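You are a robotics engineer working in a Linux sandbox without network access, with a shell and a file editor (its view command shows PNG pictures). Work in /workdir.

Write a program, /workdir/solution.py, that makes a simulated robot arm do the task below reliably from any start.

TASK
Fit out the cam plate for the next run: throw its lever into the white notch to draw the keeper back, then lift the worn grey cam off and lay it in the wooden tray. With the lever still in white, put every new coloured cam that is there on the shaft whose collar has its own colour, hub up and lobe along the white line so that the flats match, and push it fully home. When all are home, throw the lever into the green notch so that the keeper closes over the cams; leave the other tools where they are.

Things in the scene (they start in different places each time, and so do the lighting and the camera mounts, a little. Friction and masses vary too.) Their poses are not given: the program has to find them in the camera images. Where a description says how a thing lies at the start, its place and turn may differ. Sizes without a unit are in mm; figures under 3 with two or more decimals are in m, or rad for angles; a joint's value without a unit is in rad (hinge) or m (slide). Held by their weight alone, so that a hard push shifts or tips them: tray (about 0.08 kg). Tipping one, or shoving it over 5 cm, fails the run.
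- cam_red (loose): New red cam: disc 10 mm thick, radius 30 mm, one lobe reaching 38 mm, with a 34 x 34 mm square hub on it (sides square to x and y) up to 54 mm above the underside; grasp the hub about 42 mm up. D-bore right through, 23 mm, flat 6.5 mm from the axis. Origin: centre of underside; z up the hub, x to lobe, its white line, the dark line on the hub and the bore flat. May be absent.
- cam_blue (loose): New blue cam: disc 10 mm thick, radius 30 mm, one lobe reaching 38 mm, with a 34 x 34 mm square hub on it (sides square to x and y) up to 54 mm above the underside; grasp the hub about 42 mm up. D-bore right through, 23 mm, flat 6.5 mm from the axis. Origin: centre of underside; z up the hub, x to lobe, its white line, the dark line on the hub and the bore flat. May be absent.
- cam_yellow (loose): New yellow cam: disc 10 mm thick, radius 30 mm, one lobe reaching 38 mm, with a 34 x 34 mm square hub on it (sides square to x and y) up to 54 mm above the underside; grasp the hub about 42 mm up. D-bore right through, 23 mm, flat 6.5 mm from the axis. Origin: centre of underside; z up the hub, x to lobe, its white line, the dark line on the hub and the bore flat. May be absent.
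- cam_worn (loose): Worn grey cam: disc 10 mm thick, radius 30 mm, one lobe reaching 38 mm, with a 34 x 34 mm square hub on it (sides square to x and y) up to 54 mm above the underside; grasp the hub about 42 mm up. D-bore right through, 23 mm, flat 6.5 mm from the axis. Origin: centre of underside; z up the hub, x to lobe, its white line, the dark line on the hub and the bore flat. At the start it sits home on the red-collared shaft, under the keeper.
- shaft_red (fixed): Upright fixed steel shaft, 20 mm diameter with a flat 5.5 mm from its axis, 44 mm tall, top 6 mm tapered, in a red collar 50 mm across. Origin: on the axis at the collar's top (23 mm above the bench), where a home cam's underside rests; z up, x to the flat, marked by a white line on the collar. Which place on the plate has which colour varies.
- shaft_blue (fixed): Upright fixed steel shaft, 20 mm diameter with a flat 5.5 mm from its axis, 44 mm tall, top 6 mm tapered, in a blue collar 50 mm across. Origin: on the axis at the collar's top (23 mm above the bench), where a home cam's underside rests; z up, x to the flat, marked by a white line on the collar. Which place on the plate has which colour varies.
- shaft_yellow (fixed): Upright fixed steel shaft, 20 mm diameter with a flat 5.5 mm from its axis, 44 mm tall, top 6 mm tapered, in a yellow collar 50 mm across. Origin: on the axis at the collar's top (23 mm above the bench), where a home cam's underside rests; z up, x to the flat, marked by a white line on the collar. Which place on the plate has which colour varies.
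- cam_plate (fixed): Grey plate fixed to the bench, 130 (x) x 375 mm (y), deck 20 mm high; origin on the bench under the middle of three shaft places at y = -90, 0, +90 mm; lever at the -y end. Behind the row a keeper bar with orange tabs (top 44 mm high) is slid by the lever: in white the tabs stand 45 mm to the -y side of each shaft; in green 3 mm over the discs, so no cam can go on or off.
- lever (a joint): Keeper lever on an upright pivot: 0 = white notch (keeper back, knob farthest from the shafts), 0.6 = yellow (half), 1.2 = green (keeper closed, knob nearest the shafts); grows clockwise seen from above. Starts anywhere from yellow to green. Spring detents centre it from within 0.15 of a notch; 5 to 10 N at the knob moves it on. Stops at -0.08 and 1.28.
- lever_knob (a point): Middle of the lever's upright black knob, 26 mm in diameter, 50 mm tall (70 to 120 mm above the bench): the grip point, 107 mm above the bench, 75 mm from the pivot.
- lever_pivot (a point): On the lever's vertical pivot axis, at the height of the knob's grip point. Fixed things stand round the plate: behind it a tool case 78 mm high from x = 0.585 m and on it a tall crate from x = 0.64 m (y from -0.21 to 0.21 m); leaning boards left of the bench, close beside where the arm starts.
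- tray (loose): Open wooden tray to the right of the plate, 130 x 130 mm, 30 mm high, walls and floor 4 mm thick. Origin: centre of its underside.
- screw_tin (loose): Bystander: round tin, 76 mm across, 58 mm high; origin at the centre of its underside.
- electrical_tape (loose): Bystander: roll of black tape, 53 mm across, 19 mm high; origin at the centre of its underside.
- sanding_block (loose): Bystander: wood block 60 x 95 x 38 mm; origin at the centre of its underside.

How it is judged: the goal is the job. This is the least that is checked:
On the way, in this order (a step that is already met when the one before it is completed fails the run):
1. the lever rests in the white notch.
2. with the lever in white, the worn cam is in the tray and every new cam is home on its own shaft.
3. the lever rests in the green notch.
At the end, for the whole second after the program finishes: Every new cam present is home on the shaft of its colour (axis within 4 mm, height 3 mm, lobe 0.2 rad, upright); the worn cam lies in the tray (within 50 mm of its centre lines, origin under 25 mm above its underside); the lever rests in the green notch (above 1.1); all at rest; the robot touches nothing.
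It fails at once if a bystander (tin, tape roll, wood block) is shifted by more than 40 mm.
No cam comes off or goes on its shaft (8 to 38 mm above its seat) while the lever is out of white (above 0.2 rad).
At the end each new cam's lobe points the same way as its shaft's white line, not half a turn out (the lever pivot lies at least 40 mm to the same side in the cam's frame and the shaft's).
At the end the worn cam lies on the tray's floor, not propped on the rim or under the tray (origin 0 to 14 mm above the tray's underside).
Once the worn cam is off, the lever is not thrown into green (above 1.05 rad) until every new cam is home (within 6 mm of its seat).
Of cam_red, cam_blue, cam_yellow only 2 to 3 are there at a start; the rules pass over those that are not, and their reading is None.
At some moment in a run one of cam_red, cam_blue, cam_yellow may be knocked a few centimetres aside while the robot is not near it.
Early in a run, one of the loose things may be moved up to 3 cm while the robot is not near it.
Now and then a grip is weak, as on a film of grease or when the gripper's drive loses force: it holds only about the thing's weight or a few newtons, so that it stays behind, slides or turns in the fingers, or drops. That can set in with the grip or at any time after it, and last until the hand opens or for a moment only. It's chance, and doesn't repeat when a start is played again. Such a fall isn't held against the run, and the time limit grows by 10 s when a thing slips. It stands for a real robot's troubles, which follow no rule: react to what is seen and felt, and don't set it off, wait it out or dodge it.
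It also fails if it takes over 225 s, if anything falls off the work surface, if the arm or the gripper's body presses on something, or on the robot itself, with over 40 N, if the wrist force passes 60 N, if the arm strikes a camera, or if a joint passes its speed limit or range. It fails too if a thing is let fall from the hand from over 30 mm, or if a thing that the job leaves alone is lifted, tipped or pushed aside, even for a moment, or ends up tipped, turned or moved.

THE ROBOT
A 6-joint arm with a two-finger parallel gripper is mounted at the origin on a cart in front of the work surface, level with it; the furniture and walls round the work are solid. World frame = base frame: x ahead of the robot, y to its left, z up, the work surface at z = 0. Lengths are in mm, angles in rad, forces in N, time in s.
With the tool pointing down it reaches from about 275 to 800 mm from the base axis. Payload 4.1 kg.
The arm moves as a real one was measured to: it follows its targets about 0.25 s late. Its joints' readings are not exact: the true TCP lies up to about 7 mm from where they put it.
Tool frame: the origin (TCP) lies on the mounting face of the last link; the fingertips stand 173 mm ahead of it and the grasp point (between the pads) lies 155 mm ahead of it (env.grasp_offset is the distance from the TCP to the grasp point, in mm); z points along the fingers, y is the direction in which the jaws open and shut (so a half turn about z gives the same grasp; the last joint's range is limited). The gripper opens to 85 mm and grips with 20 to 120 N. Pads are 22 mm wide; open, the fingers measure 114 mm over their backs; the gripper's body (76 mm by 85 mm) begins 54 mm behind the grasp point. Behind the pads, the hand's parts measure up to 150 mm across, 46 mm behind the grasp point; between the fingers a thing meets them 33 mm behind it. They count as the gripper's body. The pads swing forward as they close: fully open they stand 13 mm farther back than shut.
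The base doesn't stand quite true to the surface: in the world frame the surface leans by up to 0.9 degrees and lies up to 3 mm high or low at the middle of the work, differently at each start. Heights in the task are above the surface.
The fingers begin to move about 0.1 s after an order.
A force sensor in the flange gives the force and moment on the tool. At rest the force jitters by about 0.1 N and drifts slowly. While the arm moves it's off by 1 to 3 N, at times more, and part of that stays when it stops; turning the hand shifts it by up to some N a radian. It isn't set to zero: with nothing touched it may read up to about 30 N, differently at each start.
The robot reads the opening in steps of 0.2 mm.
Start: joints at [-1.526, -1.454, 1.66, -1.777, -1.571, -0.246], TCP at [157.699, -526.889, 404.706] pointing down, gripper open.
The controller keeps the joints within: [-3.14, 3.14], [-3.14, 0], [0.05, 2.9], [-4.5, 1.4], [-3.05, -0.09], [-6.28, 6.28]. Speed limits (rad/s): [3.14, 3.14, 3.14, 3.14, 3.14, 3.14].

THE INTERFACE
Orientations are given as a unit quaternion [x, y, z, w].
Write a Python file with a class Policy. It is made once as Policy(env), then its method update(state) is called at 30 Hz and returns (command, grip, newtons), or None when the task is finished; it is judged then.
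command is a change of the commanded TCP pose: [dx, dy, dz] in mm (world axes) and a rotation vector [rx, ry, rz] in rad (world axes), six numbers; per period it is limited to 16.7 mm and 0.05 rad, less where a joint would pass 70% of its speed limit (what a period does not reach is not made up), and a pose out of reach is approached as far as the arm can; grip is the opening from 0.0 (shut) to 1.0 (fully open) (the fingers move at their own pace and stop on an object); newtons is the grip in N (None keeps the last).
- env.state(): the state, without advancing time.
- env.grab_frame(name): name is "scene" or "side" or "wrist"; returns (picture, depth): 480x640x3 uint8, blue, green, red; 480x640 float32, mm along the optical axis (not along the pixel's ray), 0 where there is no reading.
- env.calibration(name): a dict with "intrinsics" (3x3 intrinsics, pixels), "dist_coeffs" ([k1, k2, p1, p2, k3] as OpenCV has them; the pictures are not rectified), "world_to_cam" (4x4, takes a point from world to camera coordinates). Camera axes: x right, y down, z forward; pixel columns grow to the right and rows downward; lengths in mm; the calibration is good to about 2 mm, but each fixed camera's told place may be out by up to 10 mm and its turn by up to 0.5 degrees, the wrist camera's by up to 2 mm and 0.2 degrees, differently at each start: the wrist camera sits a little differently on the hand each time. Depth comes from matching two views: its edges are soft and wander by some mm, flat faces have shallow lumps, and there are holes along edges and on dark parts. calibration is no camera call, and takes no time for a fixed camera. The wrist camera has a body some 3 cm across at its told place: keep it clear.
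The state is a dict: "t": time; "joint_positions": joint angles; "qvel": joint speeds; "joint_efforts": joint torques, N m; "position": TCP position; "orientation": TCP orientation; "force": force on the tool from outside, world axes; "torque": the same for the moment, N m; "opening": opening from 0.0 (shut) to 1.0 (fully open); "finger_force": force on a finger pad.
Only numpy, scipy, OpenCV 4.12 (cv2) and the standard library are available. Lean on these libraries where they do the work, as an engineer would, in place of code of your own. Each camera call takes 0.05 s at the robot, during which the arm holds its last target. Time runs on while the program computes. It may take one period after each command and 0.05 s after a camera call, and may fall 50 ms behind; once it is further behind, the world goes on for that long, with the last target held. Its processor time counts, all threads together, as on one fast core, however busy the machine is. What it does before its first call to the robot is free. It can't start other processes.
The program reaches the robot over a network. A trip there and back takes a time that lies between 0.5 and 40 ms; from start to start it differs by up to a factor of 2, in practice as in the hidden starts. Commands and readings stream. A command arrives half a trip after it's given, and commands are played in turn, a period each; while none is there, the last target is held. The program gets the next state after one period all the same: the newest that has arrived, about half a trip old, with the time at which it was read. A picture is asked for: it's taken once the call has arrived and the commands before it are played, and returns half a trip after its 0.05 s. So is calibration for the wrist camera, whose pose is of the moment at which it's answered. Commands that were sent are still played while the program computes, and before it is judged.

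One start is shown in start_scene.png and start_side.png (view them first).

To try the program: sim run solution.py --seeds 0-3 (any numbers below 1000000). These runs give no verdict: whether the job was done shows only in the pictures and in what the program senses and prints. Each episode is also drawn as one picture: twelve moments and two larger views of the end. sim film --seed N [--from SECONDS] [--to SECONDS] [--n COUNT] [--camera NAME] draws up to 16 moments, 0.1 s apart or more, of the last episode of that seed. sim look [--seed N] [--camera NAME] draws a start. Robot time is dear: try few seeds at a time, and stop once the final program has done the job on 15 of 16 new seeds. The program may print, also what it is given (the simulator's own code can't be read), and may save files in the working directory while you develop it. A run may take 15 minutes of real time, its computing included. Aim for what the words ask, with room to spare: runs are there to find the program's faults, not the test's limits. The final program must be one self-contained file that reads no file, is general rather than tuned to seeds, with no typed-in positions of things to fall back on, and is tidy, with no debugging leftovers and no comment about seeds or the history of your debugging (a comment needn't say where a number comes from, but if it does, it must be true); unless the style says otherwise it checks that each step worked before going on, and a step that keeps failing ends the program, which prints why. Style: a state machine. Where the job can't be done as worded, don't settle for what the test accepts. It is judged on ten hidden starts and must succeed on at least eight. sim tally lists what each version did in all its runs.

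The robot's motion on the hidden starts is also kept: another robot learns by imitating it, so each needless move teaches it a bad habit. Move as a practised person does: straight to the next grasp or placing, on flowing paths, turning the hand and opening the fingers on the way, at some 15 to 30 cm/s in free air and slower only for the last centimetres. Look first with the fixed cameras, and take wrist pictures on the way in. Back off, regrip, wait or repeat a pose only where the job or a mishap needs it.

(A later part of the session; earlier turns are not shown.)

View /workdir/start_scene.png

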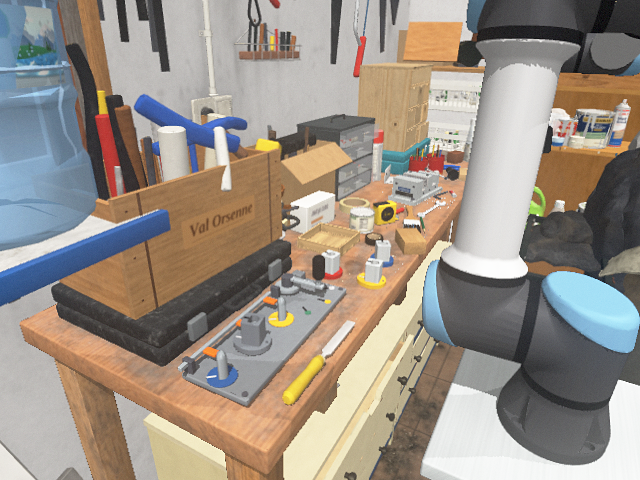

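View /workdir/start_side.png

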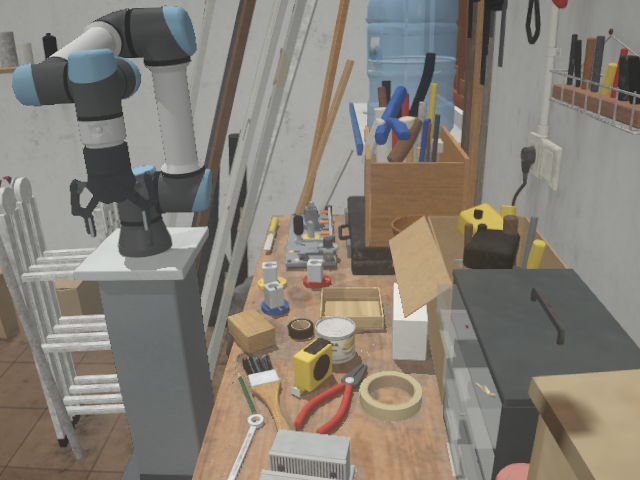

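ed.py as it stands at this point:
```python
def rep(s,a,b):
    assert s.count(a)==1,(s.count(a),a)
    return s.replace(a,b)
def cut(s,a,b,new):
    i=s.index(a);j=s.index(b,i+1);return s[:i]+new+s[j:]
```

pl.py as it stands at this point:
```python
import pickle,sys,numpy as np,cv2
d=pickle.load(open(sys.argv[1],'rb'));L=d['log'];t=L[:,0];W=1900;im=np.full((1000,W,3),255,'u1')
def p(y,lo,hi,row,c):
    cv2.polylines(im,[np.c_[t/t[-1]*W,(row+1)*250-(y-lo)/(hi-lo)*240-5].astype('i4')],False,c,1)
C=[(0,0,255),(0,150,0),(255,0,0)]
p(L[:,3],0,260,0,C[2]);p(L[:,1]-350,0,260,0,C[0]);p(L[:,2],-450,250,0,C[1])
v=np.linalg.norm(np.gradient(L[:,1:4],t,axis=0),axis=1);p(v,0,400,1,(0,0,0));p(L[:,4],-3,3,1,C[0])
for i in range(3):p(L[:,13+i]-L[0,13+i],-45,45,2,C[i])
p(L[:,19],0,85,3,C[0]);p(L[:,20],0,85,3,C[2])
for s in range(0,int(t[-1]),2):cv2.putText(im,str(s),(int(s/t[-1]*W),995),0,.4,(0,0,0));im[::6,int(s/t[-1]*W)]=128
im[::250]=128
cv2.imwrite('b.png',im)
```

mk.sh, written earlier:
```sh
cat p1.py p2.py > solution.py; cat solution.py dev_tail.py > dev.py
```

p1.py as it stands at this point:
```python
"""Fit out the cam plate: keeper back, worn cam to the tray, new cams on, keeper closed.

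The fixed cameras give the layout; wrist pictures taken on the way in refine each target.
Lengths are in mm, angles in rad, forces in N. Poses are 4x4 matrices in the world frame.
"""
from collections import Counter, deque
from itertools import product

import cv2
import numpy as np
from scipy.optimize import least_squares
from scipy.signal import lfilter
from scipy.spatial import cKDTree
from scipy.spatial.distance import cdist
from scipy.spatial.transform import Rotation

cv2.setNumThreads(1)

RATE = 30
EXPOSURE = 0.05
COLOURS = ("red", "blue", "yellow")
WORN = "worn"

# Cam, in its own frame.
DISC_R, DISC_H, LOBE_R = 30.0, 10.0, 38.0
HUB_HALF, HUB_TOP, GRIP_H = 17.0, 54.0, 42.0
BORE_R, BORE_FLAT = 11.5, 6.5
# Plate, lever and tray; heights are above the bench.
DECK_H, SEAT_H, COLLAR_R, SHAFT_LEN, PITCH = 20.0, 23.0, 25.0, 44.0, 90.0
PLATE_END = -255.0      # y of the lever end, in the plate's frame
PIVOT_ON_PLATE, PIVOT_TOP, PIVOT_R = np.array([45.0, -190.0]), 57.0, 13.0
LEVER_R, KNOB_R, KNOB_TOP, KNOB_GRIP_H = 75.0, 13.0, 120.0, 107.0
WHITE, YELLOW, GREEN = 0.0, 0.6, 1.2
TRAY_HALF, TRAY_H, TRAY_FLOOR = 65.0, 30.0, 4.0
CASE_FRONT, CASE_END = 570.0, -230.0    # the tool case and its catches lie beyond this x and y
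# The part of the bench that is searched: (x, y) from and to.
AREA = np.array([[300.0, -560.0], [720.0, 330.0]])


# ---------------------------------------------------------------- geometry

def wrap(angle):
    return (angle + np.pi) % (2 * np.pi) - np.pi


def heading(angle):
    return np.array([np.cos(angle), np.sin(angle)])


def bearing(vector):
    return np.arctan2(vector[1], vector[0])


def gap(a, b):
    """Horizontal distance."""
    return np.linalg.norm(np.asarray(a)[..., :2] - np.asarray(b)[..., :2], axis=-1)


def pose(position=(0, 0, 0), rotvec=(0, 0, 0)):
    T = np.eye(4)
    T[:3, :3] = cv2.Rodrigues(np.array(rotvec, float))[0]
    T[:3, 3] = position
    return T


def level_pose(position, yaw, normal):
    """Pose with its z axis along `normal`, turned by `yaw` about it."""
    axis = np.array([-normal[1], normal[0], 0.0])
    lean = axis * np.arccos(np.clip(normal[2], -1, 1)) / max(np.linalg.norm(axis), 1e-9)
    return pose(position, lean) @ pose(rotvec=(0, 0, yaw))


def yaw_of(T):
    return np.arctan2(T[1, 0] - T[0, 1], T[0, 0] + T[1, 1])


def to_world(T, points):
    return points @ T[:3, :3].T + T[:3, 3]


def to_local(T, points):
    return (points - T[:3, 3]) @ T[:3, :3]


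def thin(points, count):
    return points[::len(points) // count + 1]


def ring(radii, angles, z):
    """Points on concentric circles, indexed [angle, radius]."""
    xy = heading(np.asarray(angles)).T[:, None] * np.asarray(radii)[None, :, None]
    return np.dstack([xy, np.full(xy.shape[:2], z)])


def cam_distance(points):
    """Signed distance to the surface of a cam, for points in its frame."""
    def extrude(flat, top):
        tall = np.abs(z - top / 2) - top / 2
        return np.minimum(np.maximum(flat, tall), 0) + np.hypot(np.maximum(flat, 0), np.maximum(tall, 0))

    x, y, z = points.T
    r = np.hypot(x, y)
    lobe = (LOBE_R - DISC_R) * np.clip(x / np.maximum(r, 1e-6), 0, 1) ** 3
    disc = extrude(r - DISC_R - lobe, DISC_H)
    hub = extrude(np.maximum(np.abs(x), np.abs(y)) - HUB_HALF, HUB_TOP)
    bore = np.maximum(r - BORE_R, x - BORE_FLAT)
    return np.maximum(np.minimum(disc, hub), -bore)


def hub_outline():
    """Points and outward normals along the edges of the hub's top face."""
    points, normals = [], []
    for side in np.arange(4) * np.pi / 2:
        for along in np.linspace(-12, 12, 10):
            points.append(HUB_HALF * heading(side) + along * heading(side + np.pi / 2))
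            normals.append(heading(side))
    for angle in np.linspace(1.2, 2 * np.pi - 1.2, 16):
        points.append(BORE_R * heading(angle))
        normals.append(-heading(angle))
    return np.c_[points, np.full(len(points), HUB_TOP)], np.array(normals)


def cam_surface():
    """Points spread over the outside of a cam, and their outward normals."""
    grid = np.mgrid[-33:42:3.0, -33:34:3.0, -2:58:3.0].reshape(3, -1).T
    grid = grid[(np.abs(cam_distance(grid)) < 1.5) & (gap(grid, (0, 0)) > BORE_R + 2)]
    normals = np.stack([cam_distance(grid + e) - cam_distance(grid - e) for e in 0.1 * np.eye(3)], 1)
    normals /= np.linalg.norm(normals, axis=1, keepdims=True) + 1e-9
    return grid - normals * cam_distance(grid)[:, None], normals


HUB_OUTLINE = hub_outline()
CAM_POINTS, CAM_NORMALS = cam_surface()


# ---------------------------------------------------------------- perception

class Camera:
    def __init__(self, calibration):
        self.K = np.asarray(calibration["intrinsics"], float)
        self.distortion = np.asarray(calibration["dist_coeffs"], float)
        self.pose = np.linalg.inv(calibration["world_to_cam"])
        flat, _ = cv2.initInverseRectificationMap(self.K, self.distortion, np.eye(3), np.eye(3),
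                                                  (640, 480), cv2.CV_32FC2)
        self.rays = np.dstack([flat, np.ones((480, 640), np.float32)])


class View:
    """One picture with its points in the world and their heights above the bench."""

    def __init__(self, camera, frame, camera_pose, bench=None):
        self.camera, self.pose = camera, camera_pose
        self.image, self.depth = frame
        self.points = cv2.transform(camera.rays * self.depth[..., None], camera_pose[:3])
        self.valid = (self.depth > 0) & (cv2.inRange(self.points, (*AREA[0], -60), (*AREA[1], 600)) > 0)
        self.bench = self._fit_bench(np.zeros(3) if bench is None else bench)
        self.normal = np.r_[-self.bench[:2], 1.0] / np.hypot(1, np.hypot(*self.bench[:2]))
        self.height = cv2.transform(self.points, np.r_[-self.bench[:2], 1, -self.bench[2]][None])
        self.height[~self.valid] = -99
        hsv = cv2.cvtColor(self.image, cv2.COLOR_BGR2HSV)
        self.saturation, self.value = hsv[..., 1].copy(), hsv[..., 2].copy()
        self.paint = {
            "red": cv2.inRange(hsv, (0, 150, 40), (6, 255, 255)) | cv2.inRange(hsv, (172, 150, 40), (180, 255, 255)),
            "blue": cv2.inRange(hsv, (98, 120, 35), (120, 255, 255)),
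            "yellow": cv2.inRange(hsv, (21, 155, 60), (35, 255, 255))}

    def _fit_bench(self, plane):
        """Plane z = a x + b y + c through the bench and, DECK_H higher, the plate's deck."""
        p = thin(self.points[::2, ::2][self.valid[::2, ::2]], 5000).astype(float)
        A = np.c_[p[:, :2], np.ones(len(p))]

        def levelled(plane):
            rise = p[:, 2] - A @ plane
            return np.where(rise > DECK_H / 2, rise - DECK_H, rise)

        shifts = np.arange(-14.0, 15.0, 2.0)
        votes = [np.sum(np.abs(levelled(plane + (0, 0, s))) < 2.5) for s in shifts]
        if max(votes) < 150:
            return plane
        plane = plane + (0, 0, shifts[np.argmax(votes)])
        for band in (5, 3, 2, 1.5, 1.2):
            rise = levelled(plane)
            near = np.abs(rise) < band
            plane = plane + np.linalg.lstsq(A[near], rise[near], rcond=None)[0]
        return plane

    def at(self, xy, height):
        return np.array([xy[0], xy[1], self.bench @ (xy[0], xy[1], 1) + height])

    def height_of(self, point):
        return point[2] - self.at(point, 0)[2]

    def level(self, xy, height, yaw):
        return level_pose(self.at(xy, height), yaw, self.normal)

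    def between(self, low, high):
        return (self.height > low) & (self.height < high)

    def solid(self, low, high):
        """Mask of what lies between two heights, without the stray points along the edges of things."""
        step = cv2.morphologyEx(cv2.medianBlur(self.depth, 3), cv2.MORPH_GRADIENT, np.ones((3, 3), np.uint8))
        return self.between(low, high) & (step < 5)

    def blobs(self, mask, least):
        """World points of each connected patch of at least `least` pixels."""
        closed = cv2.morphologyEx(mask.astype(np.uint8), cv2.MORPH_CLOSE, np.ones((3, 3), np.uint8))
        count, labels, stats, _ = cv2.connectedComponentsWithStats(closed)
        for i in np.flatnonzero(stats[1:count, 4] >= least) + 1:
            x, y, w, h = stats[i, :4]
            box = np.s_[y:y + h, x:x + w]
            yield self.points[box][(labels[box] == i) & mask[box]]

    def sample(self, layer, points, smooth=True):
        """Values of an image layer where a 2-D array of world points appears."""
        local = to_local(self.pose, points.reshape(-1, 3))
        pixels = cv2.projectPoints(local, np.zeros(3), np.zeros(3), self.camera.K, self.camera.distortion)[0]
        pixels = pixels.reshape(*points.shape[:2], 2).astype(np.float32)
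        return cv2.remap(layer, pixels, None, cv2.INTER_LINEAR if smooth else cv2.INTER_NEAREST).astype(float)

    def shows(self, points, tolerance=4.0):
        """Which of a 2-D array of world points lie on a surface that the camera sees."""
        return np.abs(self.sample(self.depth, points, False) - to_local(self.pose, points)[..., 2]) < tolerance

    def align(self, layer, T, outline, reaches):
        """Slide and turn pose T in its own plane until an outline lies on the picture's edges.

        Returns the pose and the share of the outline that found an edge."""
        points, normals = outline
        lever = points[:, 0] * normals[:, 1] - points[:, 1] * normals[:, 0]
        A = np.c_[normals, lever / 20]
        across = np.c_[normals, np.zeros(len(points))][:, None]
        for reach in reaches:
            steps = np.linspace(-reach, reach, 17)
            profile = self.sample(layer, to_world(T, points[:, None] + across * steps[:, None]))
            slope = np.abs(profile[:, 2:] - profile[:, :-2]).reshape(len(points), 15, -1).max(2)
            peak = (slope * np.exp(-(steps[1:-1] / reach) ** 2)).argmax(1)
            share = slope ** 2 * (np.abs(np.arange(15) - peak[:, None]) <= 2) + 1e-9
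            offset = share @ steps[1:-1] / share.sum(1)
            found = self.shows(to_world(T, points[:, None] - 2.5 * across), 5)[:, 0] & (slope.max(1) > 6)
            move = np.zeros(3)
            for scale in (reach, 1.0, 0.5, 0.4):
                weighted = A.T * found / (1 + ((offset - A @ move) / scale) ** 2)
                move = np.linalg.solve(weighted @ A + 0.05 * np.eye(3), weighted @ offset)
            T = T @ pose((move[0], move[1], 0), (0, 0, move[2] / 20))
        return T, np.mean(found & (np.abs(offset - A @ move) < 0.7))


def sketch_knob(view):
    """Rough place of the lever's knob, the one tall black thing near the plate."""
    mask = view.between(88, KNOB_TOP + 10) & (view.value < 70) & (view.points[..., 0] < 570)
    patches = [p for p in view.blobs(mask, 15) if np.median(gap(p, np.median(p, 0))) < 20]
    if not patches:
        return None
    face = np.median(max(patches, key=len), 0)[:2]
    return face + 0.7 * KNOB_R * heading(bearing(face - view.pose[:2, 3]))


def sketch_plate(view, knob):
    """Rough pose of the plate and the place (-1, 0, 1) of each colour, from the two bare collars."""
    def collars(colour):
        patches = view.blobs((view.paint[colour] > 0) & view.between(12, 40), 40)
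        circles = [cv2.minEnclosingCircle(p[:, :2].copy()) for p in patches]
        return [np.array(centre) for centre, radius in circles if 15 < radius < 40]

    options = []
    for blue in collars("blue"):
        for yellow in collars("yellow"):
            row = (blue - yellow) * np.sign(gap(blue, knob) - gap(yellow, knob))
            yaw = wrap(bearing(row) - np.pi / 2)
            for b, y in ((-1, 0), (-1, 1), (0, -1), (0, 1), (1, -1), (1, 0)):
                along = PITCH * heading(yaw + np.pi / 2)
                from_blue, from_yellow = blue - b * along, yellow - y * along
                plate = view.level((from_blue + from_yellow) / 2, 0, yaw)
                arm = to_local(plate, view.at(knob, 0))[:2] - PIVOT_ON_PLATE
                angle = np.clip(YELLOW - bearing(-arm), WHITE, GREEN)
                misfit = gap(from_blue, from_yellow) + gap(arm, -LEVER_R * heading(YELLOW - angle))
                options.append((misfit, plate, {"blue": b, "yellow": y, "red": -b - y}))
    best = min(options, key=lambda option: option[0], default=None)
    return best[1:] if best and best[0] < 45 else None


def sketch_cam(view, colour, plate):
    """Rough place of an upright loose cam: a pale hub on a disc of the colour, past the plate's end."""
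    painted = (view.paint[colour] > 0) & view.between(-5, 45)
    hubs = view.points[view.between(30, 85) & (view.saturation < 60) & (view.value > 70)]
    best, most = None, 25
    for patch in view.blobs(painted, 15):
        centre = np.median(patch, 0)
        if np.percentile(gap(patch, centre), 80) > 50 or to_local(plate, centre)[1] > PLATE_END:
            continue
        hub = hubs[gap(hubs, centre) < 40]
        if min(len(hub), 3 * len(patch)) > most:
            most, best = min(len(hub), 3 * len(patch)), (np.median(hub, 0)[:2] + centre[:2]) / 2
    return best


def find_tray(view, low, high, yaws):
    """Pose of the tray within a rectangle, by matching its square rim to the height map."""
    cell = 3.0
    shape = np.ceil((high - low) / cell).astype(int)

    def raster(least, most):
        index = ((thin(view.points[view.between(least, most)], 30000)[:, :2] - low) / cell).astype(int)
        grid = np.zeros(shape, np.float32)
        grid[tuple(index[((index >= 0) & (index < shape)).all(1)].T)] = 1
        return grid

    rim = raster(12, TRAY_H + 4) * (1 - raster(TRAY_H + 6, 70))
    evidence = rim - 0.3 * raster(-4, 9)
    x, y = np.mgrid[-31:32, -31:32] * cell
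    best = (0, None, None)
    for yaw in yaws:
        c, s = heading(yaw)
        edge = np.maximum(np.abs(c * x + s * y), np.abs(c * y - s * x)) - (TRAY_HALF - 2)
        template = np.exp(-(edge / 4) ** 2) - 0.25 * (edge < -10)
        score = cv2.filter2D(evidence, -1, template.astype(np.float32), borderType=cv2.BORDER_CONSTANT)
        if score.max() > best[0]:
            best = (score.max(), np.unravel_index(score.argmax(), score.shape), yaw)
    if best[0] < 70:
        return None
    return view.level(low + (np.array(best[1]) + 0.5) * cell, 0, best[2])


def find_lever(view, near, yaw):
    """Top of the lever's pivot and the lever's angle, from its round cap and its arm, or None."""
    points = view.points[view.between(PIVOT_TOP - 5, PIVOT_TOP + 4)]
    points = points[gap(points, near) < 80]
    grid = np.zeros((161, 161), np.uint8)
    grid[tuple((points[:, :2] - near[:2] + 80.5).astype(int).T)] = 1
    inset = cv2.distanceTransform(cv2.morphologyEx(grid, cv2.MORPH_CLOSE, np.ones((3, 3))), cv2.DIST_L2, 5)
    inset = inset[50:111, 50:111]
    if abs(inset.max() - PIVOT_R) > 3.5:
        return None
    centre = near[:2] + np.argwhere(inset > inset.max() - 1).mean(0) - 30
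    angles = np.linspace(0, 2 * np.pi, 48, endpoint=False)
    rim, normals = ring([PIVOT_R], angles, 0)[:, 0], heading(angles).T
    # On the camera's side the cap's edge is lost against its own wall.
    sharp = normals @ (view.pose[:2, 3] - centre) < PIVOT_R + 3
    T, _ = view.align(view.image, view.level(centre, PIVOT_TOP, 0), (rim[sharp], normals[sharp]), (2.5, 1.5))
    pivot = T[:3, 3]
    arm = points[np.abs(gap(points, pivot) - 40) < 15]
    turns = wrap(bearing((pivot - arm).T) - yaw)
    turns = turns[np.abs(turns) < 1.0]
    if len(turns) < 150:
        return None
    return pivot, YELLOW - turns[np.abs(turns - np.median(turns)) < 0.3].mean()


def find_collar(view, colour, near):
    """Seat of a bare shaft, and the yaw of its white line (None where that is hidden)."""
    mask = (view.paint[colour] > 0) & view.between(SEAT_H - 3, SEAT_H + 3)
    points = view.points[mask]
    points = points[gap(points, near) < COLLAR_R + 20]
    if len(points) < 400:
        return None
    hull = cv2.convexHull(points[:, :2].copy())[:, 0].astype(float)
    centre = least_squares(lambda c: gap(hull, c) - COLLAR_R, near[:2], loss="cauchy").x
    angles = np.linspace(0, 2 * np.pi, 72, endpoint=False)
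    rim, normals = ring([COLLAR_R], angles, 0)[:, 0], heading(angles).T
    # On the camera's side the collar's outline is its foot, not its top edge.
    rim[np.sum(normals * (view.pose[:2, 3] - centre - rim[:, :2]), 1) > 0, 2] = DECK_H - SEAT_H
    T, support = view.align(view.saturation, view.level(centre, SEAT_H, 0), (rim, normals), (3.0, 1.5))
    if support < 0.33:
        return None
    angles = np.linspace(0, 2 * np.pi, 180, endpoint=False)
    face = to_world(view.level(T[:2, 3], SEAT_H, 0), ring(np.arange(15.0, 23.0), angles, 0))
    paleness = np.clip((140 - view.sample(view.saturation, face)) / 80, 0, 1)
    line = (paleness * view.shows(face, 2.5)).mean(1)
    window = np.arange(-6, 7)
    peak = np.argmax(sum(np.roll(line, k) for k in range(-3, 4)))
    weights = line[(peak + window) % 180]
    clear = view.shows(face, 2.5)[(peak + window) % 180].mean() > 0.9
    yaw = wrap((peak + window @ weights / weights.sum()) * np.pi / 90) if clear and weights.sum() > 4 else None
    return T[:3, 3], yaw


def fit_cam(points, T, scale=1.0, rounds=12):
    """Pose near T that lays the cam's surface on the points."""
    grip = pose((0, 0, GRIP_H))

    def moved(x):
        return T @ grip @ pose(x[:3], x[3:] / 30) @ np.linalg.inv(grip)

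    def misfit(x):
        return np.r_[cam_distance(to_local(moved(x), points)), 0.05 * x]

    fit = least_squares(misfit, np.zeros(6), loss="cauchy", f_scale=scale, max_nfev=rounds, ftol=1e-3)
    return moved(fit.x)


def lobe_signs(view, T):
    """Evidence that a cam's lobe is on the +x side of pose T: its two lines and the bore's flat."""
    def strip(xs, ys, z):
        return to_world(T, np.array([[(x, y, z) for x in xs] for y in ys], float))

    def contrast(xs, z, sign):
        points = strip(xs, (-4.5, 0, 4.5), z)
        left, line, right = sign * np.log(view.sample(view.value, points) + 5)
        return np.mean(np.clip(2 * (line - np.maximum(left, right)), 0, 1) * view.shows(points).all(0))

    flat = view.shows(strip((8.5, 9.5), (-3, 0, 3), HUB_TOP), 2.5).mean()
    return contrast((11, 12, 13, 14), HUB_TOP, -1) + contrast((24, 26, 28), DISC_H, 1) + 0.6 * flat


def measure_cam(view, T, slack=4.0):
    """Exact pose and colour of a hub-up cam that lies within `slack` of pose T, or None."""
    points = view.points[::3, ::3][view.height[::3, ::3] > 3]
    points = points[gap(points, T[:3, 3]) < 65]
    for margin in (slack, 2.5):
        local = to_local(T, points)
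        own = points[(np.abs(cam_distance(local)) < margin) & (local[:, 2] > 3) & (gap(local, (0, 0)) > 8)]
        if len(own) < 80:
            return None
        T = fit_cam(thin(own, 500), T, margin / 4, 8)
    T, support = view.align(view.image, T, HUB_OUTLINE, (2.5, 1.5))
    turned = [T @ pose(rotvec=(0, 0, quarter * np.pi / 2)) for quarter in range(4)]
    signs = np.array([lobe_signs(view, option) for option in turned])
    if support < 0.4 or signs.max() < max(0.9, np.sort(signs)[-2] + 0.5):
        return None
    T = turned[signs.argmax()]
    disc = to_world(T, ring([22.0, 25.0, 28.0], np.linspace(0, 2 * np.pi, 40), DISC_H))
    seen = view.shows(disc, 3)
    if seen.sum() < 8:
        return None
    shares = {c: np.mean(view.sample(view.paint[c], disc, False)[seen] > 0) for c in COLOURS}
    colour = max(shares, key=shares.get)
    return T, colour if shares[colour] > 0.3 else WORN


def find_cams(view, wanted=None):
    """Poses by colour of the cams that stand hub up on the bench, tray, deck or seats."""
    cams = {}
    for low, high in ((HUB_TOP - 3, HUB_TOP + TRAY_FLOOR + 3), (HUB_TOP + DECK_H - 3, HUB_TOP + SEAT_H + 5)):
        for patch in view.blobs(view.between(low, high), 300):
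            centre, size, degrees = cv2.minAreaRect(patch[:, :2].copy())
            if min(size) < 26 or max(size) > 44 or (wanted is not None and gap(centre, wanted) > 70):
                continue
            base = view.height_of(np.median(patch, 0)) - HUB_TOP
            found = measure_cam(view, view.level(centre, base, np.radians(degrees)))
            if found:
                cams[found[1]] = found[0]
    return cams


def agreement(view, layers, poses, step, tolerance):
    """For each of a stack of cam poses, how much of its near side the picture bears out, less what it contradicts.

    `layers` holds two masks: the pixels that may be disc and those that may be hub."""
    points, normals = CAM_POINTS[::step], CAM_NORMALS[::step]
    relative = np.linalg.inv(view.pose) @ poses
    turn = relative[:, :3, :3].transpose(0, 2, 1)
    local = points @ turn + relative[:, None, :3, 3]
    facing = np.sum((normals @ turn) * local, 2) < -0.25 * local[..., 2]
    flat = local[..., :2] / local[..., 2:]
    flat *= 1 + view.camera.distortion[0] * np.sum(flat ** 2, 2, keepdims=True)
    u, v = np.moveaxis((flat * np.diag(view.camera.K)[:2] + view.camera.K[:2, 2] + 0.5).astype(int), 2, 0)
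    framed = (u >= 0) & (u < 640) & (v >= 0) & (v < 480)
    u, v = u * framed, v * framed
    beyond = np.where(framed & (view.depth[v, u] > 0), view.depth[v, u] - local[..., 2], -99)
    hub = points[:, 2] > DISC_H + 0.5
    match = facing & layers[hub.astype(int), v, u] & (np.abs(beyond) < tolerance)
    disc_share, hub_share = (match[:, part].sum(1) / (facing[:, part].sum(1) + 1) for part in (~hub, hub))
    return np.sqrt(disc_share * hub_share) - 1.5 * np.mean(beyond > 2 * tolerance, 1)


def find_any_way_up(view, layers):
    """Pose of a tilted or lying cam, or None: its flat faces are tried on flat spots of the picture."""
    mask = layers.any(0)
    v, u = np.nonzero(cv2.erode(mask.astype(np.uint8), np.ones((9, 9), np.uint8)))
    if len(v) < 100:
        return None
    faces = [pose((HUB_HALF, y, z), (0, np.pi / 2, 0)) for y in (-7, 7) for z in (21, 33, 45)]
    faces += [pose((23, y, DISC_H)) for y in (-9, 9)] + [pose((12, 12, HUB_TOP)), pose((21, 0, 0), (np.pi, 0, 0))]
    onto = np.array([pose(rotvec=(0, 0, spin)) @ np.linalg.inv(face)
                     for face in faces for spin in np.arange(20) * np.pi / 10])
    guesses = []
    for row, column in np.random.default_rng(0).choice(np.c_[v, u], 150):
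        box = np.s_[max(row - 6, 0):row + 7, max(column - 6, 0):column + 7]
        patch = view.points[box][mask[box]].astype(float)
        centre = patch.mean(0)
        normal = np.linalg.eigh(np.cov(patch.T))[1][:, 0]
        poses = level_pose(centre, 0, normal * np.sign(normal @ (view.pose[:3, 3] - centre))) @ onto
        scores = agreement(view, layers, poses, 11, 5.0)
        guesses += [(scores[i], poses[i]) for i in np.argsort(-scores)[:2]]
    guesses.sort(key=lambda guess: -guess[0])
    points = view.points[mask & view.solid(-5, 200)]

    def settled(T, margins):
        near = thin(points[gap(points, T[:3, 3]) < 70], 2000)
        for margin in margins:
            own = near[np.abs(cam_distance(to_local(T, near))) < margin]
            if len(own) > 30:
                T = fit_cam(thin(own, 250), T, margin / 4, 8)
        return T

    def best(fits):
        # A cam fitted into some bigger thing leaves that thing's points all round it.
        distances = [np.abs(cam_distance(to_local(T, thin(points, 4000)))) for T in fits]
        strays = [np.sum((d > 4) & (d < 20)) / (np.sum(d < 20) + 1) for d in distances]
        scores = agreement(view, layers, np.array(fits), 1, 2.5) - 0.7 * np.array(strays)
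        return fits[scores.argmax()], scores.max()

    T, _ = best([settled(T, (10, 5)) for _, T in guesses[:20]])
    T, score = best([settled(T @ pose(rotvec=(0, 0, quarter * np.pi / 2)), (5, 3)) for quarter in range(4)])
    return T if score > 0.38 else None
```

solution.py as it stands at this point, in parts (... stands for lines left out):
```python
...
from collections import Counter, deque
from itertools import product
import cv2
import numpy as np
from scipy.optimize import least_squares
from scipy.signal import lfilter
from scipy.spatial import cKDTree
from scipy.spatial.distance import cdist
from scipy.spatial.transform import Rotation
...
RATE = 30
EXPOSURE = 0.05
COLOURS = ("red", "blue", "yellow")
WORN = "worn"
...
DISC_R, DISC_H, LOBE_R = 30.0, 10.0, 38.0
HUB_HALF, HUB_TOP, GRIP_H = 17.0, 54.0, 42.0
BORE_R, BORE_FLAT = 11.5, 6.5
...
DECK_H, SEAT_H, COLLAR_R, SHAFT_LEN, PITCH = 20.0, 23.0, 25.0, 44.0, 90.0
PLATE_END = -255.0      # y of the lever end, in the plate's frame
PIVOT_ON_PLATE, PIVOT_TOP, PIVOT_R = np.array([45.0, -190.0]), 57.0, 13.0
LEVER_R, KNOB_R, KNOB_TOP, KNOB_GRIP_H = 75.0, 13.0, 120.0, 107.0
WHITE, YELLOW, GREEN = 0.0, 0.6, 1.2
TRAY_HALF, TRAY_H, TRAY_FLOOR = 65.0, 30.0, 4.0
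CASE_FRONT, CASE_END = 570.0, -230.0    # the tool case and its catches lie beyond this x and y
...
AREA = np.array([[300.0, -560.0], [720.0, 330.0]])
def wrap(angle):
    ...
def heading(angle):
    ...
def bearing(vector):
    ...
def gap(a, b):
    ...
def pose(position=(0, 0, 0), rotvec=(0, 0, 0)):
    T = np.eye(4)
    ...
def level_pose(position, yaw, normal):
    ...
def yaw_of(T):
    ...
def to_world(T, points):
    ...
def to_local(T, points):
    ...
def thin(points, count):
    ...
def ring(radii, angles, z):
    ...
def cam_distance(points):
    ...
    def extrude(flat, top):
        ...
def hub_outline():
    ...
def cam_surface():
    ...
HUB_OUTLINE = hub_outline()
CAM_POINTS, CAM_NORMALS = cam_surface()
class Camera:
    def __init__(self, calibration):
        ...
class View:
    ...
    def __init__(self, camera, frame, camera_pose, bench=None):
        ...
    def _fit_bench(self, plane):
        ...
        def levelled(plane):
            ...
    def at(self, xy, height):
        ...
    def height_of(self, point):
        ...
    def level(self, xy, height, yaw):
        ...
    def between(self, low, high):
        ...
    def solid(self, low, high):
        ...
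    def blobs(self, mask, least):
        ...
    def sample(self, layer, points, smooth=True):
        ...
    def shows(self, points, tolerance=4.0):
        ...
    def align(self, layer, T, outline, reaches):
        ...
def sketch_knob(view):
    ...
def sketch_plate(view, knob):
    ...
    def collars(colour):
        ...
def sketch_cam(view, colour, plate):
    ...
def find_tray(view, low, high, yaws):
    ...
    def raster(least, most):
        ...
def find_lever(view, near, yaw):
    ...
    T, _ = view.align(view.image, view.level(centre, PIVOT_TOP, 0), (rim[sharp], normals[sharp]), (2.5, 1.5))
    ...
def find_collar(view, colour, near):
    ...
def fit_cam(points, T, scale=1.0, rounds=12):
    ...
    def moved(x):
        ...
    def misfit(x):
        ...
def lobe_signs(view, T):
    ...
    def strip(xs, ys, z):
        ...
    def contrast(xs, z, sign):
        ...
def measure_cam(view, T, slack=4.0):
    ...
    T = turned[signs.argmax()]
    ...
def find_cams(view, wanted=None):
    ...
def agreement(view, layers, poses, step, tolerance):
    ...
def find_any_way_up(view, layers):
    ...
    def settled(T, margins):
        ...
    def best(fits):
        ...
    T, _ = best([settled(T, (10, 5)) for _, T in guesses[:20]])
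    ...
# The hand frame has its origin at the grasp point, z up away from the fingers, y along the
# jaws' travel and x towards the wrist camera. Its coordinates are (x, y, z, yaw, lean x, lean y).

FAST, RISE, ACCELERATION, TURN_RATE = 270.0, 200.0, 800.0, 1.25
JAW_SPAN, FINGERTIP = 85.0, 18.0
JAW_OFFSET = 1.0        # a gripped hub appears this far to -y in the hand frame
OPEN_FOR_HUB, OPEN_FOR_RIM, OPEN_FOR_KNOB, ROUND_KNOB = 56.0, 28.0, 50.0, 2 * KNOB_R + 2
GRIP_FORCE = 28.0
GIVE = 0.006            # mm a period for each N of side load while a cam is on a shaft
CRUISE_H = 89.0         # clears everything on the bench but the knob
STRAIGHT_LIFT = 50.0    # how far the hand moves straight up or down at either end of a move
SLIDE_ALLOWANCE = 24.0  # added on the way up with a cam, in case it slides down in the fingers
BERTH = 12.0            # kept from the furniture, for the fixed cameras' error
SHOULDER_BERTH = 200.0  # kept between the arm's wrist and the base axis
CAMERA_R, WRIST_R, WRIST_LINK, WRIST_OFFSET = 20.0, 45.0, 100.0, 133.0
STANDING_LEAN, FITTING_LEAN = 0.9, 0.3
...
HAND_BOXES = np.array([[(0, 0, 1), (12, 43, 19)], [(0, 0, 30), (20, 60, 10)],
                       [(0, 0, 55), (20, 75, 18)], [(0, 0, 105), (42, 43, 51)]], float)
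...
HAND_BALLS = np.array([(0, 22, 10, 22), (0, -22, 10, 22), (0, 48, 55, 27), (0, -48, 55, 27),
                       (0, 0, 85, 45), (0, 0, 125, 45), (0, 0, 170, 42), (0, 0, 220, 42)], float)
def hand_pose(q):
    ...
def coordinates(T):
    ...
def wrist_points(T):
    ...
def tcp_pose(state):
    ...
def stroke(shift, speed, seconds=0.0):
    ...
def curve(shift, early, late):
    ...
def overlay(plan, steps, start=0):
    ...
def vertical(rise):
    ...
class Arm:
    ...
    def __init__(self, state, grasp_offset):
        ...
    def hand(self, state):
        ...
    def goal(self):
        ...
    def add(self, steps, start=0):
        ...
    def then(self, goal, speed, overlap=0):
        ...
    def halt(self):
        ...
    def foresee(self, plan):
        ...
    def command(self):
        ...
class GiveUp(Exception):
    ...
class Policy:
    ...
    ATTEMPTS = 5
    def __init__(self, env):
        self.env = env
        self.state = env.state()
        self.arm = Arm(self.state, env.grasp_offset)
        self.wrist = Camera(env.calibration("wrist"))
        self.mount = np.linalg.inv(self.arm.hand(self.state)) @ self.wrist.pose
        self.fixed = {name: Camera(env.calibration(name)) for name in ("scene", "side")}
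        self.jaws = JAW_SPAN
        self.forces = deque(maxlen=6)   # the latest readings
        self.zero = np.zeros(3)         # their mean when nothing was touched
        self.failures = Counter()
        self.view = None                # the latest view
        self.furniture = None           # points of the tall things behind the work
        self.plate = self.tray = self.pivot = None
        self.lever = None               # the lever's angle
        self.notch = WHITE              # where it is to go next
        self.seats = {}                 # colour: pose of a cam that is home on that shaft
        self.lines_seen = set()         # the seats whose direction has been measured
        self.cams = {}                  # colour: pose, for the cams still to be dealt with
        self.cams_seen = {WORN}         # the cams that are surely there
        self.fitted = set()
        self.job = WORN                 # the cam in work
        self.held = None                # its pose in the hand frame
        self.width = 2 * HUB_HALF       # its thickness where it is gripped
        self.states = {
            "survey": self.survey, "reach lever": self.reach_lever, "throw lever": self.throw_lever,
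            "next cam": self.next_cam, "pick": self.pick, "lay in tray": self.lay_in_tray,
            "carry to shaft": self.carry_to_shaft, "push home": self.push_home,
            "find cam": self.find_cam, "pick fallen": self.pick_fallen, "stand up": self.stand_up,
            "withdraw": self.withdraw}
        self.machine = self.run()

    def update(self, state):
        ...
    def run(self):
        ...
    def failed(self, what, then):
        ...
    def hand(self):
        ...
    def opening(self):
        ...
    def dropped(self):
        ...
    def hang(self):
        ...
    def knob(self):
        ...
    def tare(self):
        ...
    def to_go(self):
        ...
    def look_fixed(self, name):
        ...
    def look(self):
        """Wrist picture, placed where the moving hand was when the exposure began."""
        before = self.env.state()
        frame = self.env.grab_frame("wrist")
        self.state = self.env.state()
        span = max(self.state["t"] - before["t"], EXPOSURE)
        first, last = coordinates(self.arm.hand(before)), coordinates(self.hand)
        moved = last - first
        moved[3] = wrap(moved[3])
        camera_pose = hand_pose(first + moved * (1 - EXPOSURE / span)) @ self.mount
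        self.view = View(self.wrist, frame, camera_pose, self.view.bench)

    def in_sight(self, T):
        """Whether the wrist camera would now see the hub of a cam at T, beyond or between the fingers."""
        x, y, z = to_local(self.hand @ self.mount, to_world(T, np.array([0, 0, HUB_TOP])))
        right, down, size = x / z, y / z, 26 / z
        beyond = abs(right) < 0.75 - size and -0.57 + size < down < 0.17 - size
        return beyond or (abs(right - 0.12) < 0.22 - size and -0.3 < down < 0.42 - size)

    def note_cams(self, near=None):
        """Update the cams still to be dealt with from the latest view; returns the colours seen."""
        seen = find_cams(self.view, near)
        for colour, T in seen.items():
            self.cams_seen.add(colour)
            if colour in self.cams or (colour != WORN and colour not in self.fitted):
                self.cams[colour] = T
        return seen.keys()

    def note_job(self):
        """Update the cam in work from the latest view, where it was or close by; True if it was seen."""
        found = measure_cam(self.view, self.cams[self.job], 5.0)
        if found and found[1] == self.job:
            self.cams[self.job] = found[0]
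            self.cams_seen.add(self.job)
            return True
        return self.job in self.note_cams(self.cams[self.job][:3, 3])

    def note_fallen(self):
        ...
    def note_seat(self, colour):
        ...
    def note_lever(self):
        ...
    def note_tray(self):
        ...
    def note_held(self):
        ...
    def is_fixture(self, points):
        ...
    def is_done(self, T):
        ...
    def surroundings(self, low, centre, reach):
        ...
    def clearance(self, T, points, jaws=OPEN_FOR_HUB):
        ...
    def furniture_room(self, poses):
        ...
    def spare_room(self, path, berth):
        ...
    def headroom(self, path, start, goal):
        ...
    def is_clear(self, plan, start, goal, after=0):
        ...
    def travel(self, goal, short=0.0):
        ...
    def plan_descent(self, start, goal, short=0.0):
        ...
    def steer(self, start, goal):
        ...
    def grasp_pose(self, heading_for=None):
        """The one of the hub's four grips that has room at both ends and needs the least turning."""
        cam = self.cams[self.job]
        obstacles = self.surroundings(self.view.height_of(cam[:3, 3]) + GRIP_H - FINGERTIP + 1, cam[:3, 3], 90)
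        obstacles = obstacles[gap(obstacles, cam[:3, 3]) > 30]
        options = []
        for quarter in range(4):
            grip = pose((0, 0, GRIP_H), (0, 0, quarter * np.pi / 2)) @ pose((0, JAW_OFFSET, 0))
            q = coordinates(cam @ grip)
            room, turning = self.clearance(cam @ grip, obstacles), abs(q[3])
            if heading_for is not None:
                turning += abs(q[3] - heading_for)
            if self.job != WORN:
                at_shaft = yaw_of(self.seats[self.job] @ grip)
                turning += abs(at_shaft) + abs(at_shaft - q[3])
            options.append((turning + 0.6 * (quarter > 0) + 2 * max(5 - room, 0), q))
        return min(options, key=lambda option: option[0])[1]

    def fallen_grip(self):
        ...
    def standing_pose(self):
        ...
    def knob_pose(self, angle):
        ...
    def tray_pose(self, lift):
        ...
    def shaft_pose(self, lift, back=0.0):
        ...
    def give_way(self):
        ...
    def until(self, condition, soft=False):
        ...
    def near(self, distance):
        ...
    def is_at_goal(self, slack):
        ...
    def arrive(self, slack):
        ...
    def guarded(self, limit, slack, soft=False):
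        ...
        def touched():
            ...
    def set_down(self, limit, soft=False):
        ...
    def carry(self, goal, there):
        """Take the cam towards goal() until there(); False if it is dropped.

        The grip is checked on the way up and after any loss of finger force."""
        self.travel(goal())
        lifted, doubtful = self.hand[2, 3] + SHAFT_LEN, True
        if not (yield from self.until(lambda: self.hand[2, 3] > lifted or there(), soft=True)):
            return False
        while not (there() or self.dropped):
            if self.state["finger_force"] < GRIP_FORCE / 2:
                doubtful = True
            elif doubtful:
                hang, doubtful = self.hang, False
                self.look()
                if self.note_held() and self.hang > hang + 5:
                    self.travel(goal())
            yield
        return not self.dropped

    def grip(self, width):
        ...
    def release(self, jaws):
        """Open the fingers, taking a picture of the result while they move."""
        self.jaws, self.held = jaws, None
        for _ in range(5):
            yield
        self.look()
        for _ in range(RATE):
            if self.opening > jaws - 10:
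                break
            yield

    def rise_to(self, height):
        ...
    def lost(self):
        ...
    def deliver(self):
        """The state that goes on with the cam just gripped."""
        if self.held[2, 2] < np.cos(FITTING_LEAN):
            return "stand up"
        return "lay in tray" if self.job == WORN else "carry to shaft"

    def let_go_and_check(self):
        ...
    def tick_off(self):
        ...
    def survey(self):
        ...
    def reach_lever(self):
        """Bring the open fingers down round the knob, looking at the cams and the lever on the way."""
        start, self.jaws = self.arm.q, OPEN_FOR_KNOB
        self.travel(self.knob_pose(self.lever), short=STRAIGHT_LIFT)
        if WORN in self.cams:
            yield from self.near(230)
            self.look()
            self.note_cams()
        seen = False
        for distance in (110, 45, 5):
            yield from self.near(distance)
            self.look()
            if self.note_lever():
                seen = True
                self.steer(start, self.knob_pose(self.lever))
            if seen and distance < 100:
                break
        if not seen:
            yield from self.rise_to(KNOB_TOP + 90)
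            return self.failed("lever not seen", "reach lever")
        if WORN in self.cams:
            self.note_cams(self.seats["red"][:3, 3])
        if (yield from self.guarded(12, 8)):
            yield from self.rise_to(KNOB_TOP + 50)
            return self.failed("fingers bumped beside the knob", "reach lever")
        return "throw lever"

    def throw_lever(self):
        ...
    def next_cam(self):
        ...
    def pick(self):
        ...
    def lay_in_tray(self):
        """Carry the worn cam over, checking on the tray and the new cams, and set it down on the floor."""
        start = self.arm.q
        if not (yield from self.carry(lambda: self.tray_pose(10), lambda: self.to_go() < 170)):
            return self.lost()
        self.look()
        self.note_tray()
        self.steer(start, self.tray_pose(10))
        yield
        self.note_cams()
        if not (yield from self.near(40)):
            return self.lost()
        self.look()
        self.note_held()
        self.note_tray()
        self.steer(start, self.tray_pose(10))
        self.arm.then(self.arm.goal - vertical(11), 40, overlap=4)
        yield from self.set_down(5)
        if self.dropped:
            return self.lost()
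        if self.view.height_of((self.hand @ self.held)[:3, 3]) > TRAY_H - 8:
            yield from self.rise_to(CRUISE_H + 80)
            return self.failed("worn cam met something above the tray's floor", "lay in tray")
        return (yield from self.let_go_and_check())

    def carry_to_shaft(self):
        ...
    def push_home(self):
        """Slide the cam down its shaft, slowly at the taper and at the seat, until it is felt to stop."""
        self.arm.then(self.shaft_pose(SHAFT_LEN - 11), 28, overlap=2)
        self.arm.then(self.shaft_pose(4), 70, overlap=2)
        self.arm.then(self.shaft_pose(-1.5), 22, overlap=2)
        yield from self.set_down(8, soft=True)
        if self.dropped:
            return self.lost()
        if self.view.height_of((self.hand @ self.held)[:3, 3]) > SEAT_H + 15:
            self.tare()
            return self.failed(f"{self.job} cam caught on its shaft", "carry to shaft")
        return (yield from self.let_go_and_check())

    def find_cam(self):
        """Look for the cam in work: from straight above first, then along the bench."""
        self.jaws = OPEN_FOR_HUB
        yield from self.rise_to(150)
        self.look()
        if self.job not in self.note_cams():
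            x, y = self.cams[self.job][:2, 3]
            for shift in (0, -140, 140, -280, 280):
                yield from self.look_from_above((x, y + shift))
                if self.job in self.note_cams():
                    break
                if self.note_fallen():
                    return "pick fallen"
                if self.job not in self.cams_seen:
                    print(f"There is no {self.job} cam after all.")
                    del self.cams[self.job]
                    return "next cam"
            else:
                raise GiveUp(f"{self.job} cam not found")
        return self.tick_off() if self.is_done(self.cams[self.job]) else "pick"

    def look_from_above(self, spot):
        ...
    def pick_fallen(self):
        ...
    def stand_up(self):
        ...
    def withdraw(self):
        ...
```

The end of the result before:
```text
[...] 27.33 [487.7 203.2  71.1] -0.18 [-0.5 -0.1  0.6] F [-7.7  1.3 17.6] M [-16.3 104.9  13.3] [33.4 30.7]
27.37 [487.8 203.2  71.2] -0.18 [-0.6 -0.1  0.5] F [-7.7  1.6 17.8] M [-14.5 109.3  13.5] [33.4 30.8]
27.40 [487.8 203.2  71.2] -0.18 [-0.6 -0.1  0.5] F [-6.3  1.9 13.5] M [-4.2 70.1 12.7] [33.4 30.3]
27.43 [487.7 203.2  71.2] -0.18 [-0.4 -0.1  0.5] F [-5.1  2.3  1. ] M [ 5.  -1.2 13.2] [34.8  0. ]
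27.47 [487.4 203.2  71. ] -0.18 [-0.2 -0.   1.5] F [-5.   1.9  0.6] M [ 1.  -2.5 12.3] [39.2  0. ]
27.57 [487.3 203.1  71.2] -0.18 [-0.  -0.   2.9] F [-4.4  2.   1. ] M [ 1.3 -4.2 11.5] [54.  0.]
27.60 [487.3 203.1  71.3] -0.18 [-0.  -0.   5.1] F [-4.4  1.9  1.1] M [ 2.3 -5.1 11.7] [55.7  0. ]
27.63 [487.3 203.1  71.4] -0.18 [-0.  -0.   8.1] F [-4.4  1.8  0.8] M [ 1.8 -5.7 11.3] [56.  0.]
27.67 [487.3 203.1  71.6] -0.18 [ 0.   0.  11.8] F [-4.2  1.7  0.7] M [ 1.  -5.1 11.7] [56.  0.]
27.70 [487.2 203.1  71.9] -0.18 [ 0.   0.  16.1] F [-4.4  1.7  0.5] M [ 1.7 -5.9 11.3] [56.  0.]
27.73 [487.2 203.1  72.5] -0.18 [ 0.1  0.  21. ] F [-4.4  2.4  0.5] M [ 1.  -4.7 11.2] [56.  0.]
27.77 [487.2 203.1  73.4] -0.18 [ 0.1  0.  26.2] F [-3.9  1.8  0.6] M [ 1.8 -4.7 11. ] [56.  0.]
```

```bash
cd /workdir; python3 - <<'E'
from ed import *
s=open('p2.py').read()
s=rep(s,"GRIP_FORCE = 28.0\n","GRIP_FORCE = 20.0       # light, so that a cam that is stopped short slides in the pads\nFEELING = 32.0          # mm/s at which the arm can stop on a touch without a hard push\n")
s=rep(s,'''slowly at the taper and at the seat, until it is felt to stop."""
        self.arm.then(self.shaft_pose(SHAFT_LEN - 11), 28, overlap=2)
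        self.arm.then(self.shaft_pose(4), 70, overlap=2)
        self.arm.then(self.shaft_pose(-1.5), 22, overlap=2)
        yield from self.set_down(8, soft=True)
''','''giving way sideways, until it is felt to stop."""
        self.arm.then(self.shaft_pose(-1.5), FEELING, overlap=2)
        yield from self.set_down(6, soft=True)
''')
s=s.replace("self.tray_pose(10)","self.tray_pose(14)")
s=rep(s,"self.arm.then(self.arm.goal - vertical(11), 40, overlap=4)","self.arm.then(self.arm.goal - vertical(15), FEELING, overlap=3)")
s=rep(s,"        self.cams_seen = {WORN}         # the cams that are surely there","        self.cams_seen = set()          # the cams that the wrist camera has measured")
s=rep(s,"if self.job not in self.cams_seen:","if self.job != WORN and self.job not in self.cams_seen:")
s=rep(s,"        self.view = View(self.wrist, frame, camera_pose, self.view.bench)\n",'''        self.view = View(self.wrist, frame, camera_pose, self.view.bench)
        if self.cams.keys() - self.cams_seen:
            self.note_cams([T[:3, 3] for colour, T in self.cams.items() if colour not in self.cams_seen])
''')
s=rep(s,"self.note_cams(self.cams[self.job][:3, 3])","self.note_cams([self.cams[self.job][:3, 3]], 110)")
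s=rep(s,"def note_cams(self, near=None):","def note_cams(self, near=None, within=50):")
s=rep(s,"find_cams(self.view, near)","find_cams(self.view, near, within)")
s=rep(s,'''        if WORN in self.cams:
            self.note_cams(self.seats["red"][:3, 3])
''','')
s=rep(s,'''            self.look()
            self.note_cams()
        seen = False
        for distance in (110''','''            self.look()
        seen = False
        for distance in (110''')
s=rep(s,"        obstacles = obstacles[gap(obstacles, cam[:3, 3]) > 30]\n",'''        # Until the cam has been seen afresh, points near it may be the cam itself.
        obstacles = obstacles[gap(obstacles, cam[:3, 3]) > (30 if heading_for is not None else 60)]
''')
open('p2.py','w').write(s)
s=open('p1.py').read()
s=rep(s,"def find_cams(view, wanted=None):","def find_cams(view, near=None, within=0.0):")
s=rep(s,'''deck or seats."""''','''deck or seats.

    If places are given in `near`, only cams within reach of one of them are measured."""''')
s=rep(s,"(wanted is not None and gap(centre, wanted) > 70)","(near is not None and gap(centre, near).min() > within)")
open('p1.py','w').write(s)
E
sh mk.sh; cat dev.py > hard.py; cat >> hard.py <<'E'
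_P2=Policy
class Policy(_P2):
    def shaft_pose(s,lift,back=0.):
        q=super().shaft_pose(lift,back)
        if not s.fitted and lift<0: q[2]-=12
        if len(s.fitted)==1 and not s.failures and (lift<0 or s._name=='carry to shaft' and back==0): q[1]+=6.5
        return q
    def tray_pose(s,lift): return super().tray_pose(lift-20)
E
sim run hard.py --seeds 300 | tee out.txt; f=$(grep -o 'd/r.*pkl' out.txt | tail -1); python3 pl.py $f
```

View /workdir/b.png

```text
seed 300: ran (46.49 s, 0.53 s of it while the program computed)
  peaks (forces smoothed over 0.04 s; joint_speed as a share of its limit): {'wrist_N': 54.41, 'joint_speed': 0.45}
  printed:
    hot 7.7 pick
    d/r222428995.pkl
    hot 7.9667 lay in tray
    hot 11.5583 lay in tray
    hot 11.5917 lay in tray
    hot 11.625 lay in tray
    hot 11.6583 lay in tray
    hot 11.6917 lay in tray
    hot 11.9417 pick
    hot 11.975 pick
    hot 12.0083 pick
    hot 12.0417 pick
    hot 12.075 pick
    hot 19.1667 push home
    hot 19.2 push home
    hot 19.2333 push home
    hot 19.2667 push home
    hot 19.3 push home
    hot 19.5 pick
    hot 19.5333 pick
    hot 19.5667 pick
    hot 19.6 pick
    hot 19.6333 pick
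    26.4 s: yellow cam caught on its shaft
    hot 26.425 carry to shaft
    hot 26.4583 carry to shaft
    hot 26.4917 carry to shaft
    hot 26.525 carry to shaft
    hot 26.6917 carry to shaft
    hot 26.725 carry to shaft
    hot 26.7583 carry to shaft
    hot 26.7917 carry to shaft
    Done: the cams are home and the keeper is closed.
    d/r222527931.pkl
seed 300 drawn, picture: /workdir/pics/film_89_300.png
1 run
```

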